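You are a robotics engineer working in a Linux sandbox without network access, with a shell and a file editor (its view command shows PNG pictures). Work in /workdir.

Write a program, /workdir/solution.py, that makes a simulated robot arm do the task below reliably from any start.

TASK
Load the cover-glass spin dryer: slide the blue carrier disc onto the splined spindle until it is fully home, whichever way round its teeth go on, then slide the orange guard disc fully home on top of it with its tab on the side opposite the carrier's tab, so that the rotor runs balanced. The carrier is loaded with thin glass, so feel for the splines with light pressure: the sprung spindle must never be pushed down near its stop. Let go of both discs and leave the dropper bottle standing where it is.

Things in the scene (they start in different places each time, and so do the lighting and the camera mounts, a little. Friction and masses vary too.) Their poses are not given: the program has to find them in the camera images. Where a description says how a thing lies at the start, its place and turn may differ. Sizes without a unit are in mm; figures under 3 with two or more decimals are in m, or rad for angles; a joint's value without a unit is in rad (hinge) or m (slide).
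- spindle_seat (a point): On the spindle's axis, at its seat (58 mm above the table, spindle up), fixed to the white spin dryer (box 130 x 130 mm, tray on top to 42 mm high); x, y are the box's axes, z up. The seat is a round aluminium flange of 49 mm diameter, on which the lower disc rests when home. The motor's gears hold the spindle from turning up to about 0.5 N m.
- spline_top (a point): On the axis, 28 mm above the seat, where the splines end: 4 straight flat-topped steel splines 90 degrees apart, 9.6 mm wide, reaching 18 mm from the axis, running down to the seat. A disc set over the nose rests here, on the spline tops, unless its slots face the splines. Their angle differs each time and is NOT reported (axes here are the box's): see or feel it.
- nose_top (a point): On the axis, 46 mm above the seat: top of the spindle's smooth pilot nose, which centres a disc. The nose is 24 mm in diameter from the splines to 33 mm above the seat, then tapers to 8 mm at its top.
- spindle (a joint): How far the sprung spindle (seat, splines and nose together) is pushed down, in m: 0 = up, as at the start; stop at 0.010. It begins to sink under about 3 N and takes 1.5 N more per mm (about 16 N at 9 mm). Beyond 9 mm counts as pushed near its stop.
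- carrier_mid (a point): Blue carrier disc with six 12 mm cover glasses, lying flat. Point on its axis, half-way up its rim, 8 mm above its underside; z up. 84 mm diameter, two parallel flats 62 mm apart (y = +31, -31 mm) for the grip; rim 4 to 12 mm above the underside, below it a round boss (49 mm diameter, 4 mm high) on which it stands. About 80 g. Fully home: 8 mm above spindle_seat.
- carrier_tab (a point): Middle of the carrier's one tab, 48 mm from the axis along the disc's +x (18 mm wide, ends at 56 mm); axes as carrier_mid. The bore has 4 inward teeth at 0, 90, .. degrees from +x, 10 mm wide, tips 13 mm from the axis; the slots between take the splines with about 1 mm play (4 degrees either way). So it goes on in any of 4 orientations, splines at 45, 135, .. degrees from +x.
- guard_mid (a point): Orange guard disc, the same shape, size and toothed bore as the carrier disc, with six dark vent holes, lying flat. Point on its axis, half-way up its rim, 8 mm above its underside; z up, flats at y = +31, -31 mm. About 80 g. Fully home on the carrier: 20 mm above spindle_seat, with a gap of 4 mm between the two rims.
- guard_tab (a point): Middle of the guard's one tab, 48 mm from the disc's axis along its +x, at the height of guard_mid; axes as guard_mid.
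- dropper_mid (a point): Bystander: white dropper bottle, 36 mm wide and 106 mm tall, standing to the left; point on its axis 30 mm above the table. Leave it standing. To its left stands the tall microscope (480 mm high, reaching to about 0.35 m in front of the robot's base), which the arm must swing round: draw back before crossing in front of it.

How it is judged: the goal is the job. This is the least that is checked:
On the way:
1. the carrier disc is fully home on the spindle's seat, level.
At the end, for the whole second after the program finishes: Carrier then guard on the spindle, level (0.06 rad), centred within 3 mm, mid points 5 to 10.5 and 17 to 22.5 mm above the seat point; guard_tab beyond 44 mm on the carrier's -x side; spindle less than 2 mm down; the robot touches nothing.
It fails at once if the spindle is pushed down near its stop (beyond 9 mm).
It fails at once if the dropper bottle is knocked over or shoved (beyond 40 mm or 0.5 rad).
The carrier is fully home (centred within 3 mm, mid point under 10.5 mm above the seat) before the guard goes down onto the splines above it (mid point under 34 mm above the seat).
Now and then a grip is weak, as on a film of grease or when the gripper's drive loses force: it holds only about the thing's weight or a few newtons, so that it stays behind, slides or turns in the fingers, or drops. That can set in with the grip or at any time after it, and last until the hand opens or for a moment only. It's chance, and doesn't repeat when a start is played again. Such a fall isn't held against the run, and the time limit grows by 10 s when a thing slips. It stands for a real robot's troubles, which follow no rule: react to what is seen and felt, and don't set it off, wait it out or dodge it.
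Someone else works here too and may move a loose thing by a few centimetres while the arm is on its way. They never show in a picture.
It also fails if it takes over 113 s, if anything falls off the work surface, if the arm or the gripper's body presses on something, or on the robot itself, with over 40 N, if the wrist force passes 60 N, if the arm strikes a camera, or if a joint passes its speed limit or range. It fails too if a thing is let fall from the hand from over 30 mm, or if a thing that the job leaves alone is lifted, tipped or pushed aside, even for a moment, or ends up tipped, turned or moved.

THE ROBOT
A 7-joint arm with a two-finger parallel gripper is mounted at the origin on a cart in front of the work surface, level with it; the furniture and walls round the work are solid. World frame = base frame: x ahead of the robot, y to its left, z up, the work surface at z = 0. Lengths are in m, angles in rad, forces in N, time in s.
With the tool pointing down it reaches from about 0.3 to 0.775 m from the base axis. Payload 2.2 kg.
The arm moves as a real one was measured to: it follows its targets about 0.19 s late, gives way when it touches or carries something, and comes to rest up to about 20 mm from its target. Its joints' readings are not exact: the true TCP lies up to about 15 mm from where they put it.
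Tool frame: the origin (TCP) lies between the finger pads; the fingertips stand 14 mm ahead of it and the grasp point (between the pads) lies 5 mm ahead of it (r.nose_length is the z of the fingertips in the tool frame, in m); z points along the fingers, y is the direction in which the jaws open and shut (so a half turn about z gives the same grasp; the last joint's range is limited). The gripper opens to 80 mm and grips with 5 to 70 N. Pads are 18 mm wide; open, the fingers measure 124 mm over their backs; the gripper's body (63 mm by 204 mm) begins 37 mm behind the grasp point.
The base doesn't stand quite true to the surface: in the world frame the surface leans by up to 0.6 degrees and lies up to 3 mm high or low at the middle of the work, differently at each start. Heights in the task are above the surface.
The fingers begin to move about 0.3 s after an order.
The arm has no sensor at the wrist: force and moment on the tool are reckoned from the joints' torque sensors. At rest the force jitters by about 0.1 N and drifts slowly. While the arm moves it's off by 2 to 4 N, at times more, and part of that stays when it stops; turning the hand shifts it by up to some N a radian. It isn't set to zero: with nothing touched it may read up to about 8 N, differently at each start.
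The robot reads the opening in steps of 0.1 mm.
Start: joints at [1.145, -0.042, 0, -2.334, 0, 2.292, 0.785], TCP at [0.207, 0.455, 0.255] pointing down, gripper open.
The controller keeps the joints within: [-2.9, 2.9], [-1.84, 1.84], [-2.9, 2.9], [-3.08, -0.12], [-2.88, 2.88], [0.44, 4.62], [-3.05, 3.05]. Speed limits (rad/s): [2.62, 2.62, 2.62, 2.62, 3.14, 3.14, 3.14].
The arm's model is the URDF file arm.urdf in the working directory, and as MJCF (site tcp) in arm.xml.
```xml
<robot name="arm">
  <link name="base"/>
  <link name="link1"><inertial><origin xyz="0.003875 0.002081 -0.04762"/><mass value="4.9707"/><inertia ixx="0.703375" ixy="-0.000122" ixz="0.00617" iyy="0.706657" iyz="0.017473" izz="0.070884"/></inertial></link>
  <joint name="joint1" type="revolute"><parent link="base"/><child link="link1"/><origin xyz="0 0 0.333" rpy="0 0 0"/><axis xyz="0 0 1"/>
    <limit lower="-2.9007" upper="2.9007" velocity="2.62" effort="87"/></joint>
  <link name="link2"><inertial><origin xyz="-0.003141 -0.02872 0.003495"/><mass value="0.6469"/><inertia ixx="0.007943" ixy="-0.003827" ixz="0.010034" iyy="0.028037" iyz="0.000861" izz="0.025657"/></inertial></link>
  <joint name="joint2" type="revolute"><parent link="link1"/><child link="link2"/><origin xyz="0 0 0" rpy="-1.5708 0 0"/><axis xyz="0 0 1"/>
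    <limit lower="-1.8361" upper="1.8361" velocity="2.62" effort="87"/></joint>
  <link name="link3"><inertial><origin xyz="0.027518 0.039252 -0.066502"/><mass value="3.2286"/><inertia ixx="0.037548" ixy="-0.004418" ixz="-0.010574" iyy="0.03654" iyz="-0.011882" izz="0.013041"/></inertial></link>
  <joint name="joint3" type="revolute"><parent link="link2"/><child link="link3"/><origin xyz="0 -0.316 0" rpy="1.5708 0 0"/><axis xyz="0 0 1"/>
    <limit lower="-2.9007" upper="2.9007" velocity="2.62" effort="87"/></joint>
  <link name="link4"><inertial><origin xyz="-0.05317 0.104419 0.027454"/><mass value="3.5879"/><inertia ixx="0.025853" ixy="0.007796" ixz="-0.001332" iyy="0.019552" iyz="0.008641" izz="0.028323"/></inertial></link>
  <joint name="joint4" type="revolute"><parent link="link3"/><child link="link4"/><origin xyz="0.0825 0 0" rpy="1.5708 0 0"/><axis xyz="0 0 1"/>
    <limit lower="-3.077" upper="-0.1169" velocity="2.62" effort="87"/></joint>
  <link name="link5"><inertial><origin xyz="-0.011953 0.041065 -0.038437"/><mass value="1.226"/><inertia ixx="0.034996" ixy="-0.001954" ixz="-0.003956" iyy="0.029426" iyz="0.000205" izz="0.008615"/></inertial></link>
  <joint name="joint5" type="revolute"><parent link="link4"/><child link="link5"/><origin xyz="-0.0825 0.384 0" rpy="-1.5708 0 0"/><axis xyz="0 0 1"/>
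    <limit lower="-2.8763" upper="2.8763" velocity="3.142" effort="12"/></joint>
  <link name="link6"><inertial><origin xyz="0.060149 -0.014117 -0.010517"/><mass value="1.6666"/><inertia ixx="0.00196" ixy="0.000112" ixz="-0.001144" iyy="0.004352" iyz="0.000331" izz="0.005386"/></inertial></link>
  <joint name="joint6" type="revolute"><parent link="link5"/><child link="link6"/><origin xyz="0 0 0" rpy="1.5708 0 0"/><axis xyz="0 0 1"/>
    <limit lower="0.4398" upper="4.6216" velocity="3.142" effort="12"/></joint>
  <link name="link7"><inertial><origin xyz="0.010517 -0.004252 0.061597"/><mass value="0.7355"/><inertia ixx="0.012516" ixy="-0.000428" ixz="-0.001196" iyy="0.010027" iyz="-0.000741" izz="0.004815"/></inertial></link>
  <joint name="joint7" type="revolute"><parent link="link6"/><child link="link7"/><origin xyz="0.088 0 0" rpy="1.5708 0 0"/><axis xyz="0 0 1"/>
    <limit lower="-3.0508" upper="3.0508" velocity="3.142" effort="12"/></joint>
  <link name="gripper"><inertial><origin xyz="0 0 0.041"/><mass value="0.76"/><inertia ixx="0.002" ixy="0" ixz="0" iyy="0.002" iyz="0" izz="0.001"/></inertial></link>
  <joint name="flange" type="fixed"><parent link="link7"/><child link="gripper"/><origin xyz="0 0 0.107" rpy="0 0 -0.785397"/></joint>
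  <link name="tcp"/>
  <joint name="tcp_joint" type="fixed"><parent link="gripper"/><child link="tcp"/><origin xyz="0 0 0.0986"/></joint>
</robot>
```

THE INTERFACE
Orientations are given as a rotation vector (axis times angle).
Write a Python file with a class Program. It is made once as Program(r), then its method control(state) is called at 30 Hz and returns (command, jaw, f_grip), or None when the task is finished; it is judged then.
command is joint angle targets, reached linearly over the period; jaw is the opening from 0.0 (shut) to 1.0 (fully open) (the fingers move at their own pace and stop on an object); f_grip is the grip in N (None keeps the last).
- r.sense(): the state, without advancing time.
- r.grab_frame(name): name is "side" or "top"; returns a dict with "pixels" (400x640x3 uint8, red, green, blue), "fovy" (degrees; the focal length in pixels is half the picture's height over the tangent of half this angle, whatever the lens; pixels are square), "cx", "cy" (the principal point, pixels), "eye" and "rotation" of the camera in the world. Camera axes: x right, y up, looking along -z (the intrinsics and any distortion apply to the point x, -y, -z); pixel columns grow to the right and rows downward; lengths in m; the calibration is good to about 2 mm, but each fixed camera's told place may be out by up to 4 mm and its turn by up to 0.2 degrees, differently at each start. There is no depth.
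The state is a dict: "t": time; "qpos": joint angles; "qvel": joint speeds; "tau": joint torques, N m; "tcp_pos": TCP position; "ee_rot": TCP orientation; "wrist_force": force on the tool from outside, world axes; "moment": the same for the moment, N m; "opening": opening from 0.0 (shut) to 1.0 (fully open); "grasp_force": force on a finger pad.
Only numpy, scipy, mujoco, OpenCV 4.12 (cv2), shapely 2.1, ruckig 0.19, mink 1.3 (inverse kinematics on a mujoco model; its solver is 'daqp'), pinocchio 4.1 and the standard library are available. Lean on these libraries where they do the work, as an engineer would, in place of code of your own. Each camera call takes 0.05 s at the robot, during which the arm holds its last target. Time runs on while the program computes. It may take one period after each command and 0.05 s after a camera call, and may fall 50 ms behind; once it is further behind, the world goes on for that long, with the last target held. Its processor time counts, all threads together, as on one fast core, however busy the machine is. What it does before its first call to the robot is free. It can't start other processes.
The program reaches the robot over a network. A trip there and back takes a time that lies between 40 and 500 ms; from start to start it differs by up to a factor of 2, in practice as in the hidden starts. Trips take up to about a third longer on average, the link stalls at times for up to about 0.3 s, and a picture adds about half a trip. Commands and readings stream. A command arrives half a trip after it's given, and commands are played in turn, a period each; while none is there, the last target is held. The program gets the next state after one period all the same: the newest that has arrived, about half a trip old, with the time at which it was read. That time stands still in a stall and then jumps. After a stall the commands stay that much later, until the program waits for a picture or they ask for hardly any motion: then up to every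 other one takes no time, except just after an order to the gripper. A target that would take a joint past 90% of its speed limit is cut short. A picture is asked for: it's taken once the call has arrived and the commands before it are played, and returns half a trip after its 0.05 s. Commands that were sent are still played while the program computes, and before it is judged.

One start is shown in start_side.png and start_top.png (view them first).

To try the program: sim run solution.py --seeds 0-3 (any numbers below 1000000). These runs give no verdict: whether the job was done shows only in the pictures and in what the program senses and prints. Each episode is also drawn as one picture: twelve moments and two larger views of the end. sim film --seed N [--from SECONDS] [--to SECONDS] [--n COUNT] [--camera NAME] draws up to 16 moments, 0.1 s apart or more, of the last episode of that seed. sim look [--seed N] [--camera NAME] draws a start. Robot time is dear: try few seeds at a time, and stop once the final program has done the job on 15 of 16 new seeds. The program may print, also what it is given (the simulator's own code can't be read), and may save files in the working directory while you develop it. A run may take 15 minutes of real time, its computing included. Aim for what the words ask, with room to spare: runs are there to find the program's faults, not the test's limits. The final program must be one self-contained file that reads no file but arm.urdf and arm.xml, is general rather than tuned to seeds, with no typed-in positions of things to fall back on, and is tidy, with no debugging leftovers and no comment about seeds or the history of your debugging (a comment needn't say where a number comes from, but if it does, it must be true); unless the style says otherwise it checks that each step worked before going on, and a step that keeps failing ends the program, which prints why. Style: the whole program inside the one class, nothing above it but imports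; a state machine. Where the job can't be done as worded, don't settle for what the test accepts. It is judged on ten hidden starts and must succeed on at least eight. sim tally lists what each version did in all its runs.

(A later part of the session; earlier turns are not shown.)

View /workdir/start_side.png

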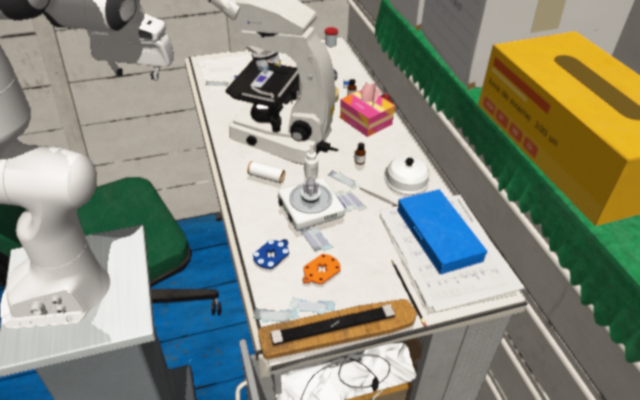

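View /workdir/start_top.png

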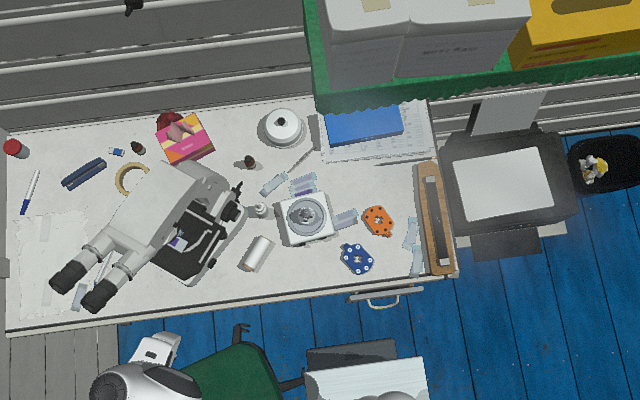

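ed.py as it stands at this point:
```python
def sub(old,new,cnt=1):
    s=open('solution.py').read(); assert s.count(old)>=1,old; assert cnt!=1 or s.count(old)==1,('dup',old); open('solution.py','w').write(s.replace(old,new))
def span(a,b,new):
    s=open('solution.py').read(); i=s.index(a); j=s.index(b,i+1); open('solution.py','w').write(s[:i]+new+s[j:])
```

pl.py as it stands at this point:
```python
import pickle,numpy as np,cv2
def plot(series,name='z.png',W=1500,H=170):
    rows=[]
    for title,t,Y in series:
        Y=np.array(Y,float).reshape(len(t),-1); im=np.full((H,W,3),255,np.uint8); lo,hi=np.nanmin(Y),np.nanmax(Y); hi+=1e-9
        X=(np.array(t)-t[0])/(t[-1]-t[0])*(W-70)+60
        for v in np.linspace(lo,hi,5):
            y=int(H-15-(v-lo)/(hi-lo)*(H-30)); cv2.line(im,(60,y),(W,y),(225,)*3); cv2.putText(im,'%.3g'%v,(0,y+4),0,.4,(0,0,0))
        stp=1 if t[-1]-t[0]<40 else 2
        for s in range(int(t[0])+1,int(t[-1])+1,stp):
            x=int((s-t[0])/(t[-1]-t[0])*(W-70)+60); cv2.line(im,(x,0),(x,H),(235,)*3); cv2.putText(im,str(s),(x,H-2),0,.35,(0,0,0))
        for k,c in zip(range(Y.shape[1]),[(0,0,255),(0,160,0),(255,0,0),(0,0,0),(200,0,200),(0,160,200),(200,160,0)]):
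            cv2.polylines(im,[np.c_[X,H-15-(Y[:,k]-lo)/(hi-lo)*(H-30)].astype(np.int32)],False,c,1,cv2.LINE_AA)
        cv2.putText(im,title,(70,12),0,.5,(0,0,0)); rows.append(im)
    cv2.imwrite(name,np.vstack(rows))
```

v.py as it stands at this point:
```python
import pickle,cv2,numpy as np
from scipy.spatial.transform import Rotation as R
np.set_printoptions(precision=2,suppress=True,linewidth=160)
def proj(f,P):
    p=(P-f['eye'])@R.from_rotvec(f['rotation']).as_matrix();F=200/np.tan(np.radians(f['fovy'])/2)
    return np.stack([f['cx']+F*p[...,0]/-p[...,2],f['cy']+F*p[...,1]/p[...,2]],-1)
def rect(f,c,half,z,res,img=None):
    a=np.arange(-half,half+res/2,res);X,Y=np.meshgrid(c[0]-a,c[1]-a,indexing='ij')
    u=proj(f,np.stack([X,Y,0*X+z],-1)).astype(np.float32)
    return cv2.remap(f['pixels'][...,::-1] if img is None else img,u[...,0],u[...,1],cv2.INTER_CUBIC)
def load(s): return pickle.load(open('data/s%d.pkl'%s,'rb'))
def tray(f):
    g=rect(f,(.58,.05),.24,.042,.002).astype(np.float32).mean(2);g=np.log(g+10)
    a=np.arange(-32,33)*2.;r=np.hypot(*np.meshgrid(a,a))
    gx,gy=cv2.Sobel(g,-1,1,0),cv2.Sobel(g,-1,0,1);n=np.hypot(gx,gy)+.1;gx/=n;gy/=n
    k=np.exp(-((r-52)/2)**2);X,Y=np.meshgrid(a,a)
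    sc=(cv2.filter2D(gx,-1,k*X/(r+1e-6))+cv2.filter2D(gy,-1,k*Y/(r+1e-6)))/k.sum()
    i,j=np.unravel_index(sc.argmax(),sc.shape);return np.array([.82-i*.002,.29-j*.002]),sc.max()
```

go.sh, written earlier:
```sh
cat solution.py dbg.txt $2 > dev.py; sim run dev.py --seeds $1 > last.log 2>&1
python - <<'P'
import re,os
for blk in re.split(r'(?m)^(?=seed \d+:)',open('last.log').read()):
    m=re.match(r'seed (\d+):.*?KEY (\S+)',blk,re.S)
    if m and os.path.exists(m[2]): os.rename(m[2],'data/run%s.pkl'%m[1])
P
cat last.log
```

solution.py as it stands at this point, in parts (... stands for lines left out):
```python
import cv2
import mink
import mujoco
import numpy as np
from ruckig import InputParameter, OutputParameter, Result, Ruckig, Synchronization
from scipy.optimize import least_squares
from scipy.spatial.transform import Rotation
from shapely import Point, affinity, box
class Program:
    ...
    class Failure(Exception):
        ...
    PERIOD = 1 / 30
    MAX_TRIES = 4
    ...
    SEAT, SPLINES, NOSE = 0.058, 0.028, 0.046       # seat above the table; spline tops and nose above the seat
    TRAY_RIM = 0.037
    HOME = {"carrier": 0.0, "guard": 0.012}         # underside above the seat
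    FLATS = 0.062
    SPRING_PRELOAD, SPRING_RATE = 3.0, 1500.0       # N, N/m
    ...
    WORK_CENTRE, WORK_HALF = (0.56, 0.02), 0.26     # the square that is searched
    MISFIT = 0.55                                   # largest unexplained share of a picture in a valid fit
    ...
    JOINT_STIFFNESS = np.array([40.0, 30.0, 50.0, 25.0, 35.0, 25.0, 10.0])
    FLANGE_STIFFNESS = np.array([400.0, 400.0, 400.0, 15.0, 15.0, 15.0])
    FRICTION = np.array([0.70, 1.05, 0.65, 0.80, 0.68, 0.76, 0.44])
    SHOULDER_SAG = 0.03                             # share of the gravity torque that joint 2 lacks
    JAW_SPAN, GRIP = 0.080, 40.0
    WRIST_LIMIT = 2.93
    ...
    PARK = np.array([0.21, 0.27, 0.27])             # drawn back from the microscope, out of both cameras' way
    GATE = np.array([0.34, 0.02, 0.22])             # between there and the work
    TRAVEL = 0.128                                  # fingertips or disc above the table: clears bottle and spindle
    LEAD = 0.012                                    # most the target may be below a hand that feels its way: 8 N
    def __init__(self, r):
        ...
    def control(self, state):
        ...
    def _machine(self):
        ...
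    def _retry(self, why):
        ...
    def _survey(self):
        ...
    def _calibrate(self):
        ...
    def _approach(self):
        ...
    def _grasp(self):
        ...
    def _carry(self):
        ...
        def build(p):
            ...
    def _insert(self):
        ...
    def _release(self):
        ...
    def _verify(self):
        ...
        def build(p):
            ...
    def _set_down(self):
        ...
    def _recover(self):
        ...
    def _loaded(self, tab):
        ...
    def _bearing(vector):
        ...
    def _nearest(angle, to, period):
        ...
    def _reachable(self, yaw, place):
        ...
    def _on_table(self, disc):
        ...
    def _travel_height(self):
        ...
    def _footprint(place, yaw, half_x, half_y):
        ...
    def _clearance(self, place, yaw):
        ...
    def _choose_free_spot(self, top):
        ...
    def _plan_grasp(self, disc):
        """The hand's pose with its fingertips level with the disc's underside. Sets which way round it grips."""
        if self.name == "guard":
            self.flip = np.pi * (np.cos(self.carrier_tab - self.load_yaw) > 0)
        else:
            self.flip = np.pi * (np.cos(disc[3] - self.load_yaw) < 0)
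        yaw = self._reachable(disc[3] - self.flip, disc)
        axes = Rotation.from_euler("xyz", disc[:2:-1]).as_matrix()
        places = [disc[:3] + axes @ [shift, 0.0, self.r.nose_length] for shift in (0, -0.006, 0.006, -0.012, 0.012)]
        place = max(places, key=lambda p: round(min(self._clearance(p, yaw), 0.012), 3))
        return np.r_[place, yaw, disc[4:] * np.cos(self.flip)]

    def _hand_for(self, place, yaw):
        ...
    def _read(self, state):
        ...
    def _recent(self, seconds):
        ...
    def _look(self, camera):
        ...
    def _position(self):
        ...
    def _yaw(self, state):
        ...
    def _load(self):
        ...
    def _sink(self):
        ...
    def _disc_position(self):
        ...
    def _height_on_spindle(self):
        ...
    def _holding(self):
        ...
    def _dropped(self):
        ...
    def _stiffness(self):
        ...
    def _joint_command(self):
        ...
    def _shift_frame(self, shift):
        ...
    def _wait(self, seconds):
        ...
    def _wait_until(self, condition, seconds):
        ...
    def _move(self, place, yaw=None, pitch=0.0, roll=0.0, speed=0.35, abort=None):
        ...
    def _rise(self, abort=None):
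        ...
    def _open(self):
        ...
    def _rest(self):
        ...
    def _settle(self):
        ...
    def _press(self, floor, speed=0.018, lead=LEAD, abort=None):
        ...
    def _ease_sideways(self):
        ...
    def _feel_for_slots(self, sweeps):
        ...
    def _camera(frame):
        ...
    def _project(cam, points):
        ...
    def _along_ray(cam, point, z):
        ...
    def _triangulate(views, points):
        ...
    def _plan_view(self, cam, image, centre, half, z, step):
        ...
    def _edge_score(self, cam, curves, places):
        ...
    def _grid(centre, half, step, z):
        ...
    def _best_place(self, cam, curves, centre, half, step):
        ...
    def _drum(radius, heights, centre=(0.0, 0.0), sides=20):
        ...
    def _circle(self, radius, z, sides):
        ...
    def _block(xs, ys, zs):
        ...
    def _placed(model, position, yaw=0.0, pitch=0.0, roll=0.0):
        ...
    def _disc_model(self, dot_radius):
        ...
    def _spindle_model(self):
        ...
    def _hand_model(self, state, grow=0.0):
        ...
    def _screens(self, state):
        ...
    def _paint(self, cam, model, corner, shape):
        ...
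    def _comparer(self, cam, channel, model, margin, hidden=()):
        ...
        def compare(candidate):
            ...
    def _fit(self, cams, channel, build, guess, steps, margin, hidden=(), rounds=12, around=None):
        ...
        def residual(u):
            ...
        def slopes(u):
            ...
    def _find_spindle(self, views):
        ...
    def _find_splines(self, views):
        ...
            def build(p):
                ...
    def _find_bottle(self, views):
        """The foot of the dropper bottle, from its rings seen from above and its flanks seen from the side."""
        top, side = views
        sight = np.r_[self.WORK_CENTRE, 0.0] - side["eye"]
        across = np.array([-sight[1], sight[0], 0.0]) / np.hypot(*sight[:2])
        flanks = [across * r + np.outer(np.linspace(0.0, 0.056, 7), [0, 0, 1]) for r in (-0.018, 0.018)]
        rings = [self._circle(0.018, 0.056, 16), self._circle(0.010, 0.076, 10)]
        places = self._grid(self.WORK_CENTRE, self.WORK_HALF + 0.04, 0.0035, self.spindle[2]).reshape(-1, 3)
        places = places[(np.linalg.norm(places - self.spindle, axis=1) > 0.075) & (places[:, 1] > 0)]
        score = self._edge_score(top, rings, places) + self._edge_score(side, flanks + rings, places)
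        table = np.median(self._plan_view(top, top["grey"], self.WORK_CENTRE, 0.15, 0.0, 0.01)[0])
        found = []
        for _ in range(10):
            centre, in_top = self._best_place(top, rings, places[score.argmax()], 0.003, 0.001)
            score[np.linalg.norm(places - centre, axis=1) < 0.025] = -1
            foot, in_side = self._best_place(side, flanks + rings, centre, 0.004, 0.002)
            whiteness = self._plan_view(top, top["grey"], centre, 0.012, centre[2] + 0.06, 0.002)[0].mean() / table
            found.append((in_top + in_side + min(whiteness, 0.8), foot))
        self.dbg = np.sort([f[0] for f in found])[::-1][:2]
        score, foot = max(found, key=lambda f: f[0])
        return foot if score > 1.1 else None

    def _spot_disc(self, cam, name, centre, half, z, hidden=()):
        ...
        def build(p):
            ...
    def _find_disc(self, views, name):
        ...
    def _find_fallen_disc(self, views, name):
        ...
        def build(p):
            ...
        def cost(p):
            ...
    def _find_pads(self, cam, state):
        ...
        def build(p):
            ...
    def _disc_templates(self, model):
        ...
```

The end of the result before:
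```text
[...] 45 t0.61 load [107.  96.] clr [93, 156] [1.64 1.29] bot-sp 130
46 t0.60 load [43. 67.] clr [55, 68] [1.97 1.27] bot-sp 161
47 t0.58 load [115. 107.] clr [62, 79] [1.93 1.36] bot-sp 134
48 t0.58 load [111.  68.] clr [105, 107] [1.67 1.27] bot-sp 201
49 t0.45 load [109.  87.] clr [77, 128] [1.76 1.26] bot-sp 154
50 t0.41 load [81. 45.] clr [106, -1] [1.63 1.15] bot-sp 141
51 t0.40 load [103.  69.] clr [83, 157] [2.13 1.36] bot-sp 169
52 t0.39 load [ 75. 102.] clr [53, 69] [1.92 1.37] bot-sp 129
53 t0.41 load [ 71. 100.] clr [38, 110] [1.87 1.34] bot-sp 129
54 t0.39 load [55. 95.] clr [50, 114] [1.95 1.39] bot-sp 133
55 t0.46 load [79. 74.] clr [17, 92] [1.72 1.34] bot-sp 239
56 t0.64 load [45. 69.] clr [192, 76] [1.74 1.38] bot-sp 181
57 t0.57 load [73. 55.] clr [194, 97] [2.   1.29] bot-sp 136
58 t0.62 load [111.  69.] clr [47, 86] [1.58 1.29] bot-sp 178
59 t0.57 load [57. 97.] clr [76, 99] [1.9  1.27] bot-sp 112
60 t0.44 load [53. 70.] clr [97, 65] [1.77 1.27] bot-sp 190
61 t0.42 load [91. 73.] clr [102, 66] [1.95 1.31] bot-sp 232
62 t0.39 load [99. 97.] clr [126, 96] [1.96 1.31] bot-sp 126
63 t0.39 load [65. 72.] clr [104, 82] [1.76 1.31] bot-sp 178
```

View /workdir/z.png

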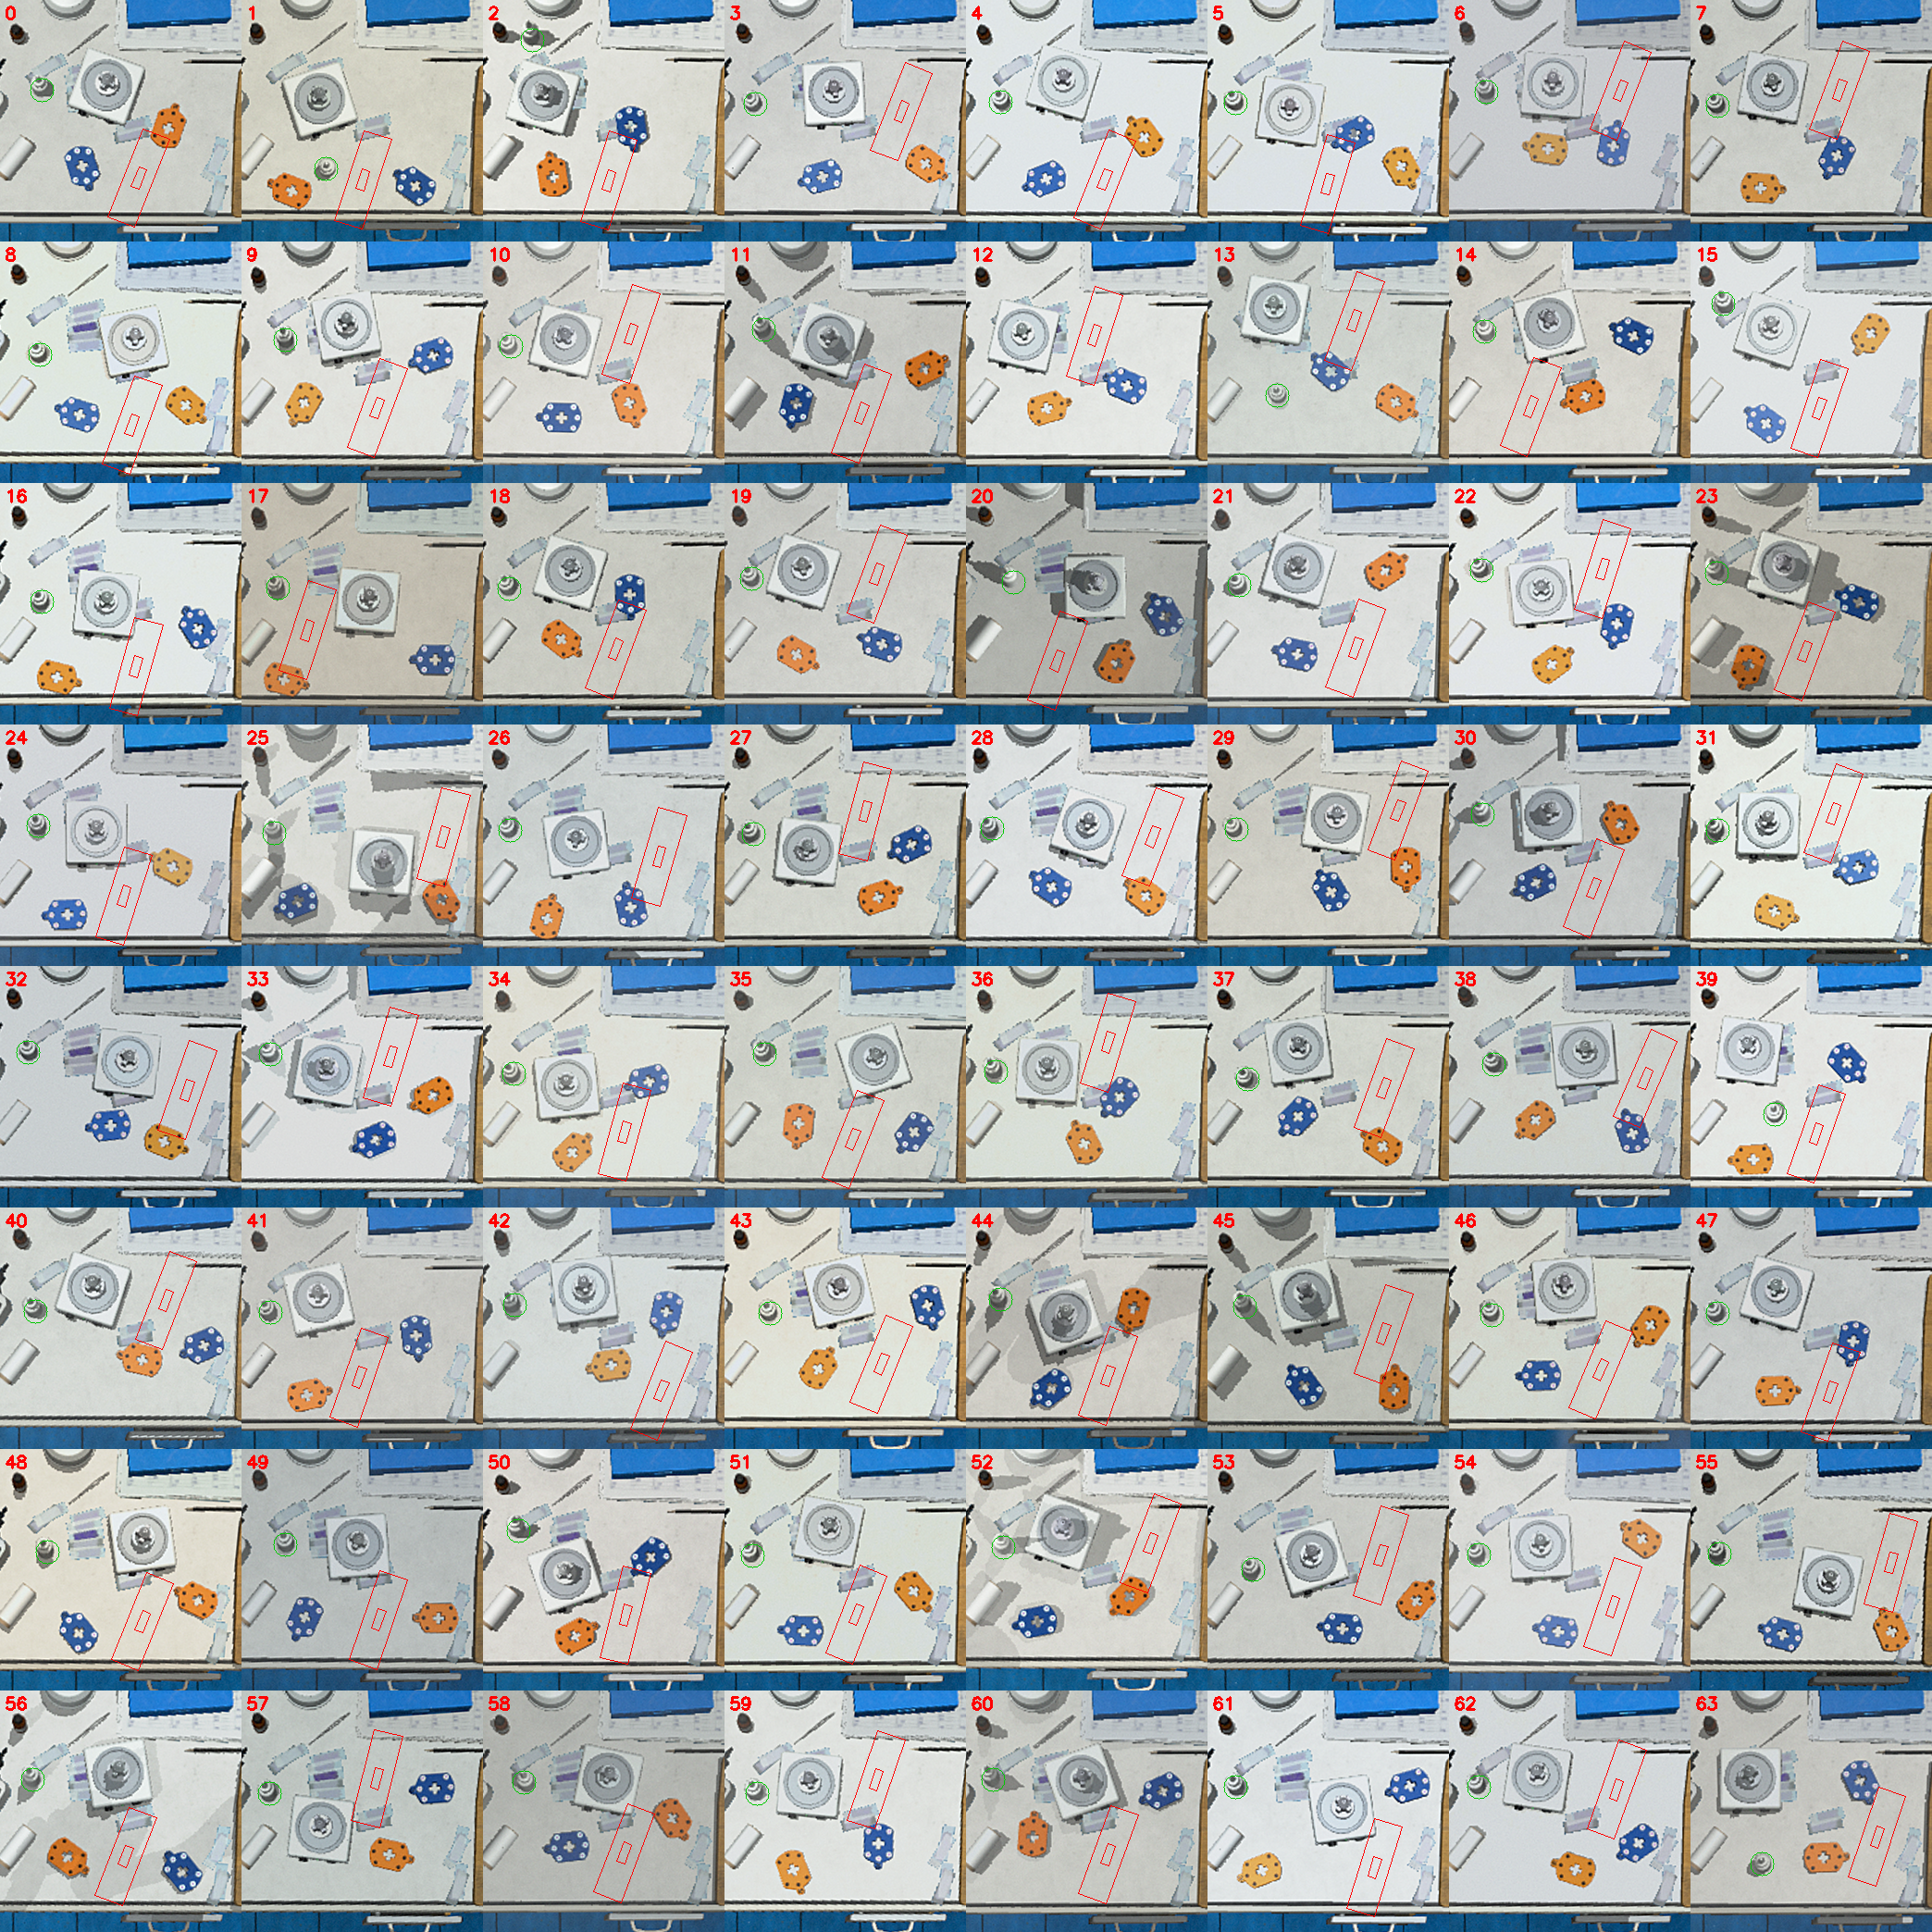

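```bash
cd /workdir; python - <<'E'
from ed import *
sub("        self.dbg = np.sort([f[0] for f in found])[::-1][:2]\n","")
span("        places = [disc[:3] + axes","        return np.r_[place, yaw","""        shifts = [(x, y) for x in (-0.012, -0.006, 0.0, 0.006, 0.012) for y in (-0.004, 0.0, 0.004)]
        places = {(x, y): disc[:3] + axes @ [x, y, self.r.nose_length] for x, y in shifts}
        place = places[max(shifts, key=lambda s: min(self._clearance(places[s], yaw), 0.012)
                           - 0.15 * abs(s[0]) - 0.6 * abs(s[1]))]
""")
E
sed -i 's/,p.dbg//' tv.py; sh go.sh 0
cat > show.py <<'E'
import sys
from pl import *
from v import proj
seed=sys.argv[1];L,FR=pickle.load(open('data/run%s.pkl'%seed,'rb'))
a,b=(float(sys.argv[2]),float(sys.argv[3])) if len(sys.argv)>2 else (0,999)
L=[l for l in L if a<=l['t']<=b];g=lambda k:np.array([l[k] for l in L]);t=g('t');P=g('tcp_pos')+g('offset');T=g('target')
plot([('z, target',t,1e3*np.c_[P[:,2],T[:,2]].clip(0,.16)),('err xy',t,1e3*(P-T[:,:3])[:,:2].clip(-.008,.008)),('F',t,(g('wrist_force')-g('zero')[:,:3]).clip(-15,15)),('Mz',t,g('moment')[:,2]-g('zero')[:,3]),('yaw',t,np.degrees(np.c_[g('yaw'),T[:,3]])),('open, grip',t,np.c_[g('opening')*80,g('grasp_force')])],H=190)
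I=[]
for f in FR[2:]:
    cam=f[2];c=proj(cam,f[5][0][1].mean(0) if len(f)>5 else f[3]['tcp_pos']+f[4]).astype(int).clip(45,[595,355])
    im=cv2.resize(cam['pixels'][c[1]-45:c[1]+45,c[0]-45:c[0]+45,::-1],None,fx=4,fy=4,interpolation=2)
    if len(f)>5:
        for sh,P in f[5]: cv2.polylines(im,[cv2.convexHull((((proj(cam,P)-c+45.5)*4-.5)*16).astype(np.int32))],True,(0,220,0),1,cv2.LINE_AA,4)
    cv2.putText(im,'%s %.1f'%(f[0],f[3]['t']),(5,15),0,.5,(0,0,255));I.append(im)
while len(I)%5: I.append(0*I[0])
cv2.imwrite('z1.png',np.vstack([np.hstack(I[i:i+5]) for i in range(0,len(I),5)]))
E
python show.py 0
```

View /workdir/z.png

View /workdir/z1.png

```text
seed 0: ran (76.23 s, 0.54 s of it while the program computed)
  peaks (forces smoothed over 0.04 s; joint_speed as a share of its limit): {'wrist_N': 15.38, 'joint_speed': 0.67}
  printed:
      0.0 carrier _survey
    KEY data/r_3030620.pkl
      3.4 spindle [626.4  51.3   1.7] bottle [625.  188.3   1.7] load [99. 91.] spot [435.1 -20.5   2.4] clr [85, 27]
      3.4 carrier _calibrate
      5.9   rest [ 0.8 -1.7 -4.7] 0.017
      7.7   press True load [-3.41  1.11  9.39 -0.07] err [-1.1 -1.7 13.6] h 4.0
      8.5   fit [-8.   6.7] 0.14 -0.83
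      9.3   offset [-8.   6.7 -5.3]
      9.3 carrier _approach
     11.7   fit [ 461.8  104.6 3465.4] 0.2 0.92
     11.7   fit [ 460.   104.  6624.6] 0.27 0.89
     11.7 carrier _grasp
     13.2   rest [-0.5  3.6 -3.1] 0.01
     14.1   rest [-0.1 -2.   1.9] 0.013
     14.9   rest [-1.   0.3  0.6] 0.004
     17.1   press True load [-2.64  0.11  5.45 -0.08] err [-0.9  0.1 12. ] h 0.0
     18.1   held [  0.4  -0.  -13.7] lat 0.7 open 61.2 gf 40
     18.1 carrier _carry
     21.5   fit [ -2.1   0.4 125.7] 0.18 0.93
     22.6   rest [-3.6 -2.  -3.8] 0.01
     23.4   rest [-0.2  2.2 -0.3] 0.003
     24.0   rest [-0.   0.4 -0.3] 0.002
     24.0 carrier _insert
     28.4   press True load [-1.41  0.13  5.28  0.05] err [-0.   2.5 12.1] h 5.7
     29.2   press True load [-1.51  0.6   7.87  0.02] err [ 0.2  2.5 11.3] h 5.3
     30.1   press True load [-1.5   0.72  8.02  0.03] err [ 0.3  2.5 11.1] h 5.3
     31.0   press True load [-1.44  0.67  8.08  0.03] err [ 0.3  2.5 11.1] h 5.3
     31.8   press True load [-1.4   0.74  8.12  0.02] err [ 0.3  2.5 11.1] h 5.4
     32.7   press True load [-1.33  0.7   8.14  0.03] err [ 0.3  2.5 11.1] h 5.4
     33.5   press True load [-1.41  0.66  8.3   0.03] err [ 0.3  2.5 11.1] h 5.5
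     33.5   seated-spindle [0.3 2.6] yaw-load 0.1
     33.5 carrier _release
     35.1 carrier _verify
     35.8   fit [1.1000e+00 8.0000e-01 4.8617e+03] 0.15 0.88
     35.8   fit [5.000e-01 2.000e+00 4.837e+03] 0.15 0.88
     35.8 guard _approach
     39.0   fit [ 542.1  -80.2 5935.2] 0.07 0.98
     39.0 guard _grasp
     40.5   rest [-0.4 -2.1 -3.4] 0.008
     41.4   rest [-0.1  2.   1.5] 0.004
     42.0   rest [-0.9  0.4  1. ] 0.004
     44.0   press True load [-3.89  0.78  6.45 -0.08] err [-1.5  0.2 12. ] h 1.6
     45.0   held [  1.4   0.  -13.8] lat -0.2 open 61.2 gf 40
     45.0 guard _carry
     48.9   fit [  -1.6   -1.1 -151.8] 0.08 1.03
    48.9 s, guard: it has shifted in the fingers
     48.9 guard _set_down
     52.0   rest [-2.3 -4.5 -6.1] 0.013
     54.1   press True load [-0.99 -0.26  5.02  0.02] err [-4.  -4.2 11.6] h 2.8
     55.8 guard _approach
     57.4   fit [ 537.7  -89.3 2819.6] 0.02 1.0
     57.4   fit [ 533.8  -88.5 5968.3] 0.36 0.78
     57.4 guard _grasp
     58.9   rest [-1.7 -0.7 -4.3] 0.009
     59.8   rest [-0.4  1.1  1.2] 0.004
     62.0   press True load [-1.82 -0.61  5.99 -0.05] err [-1.9  1.3 12. ] h 1.6
     63.0   held [ -2.    0.  -13.8] lat -1.0 open 61.2 gf 40
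     63.0 guard _carry
     66.3   fit [ -2.1  -2.8 -48.3] 0.09 1.03
     67.3   rest [-3.8  2.3 -3.4] 0.009
     68.1   rest [ 0.1 -1.9 -0.1] 0.002
     68.8   rest [-0.  -0.1 -0.1] 0.002
     68.8 guard _insert
     72.4   press True load [-1.41  0.57  5.08 -0.02] err [ 0.1  0.  12. ] h 15.0
     72.4   seated-spindle [0.1 0. ] yaw-load 0.1
     72.4 guard _release
     74.0 guard _verify
     74.7   fit [9.0000e-01 1.0200e+01 1.7091e+03] 0.09 0.94
     74.7   fit [1.0000e+00 1.0000e+01 1.6924e+03] 0.09 0.94
     74.7 DONE
seed 0 drawn, picture: /workdir/pics/film_71_0.png
1 run
```

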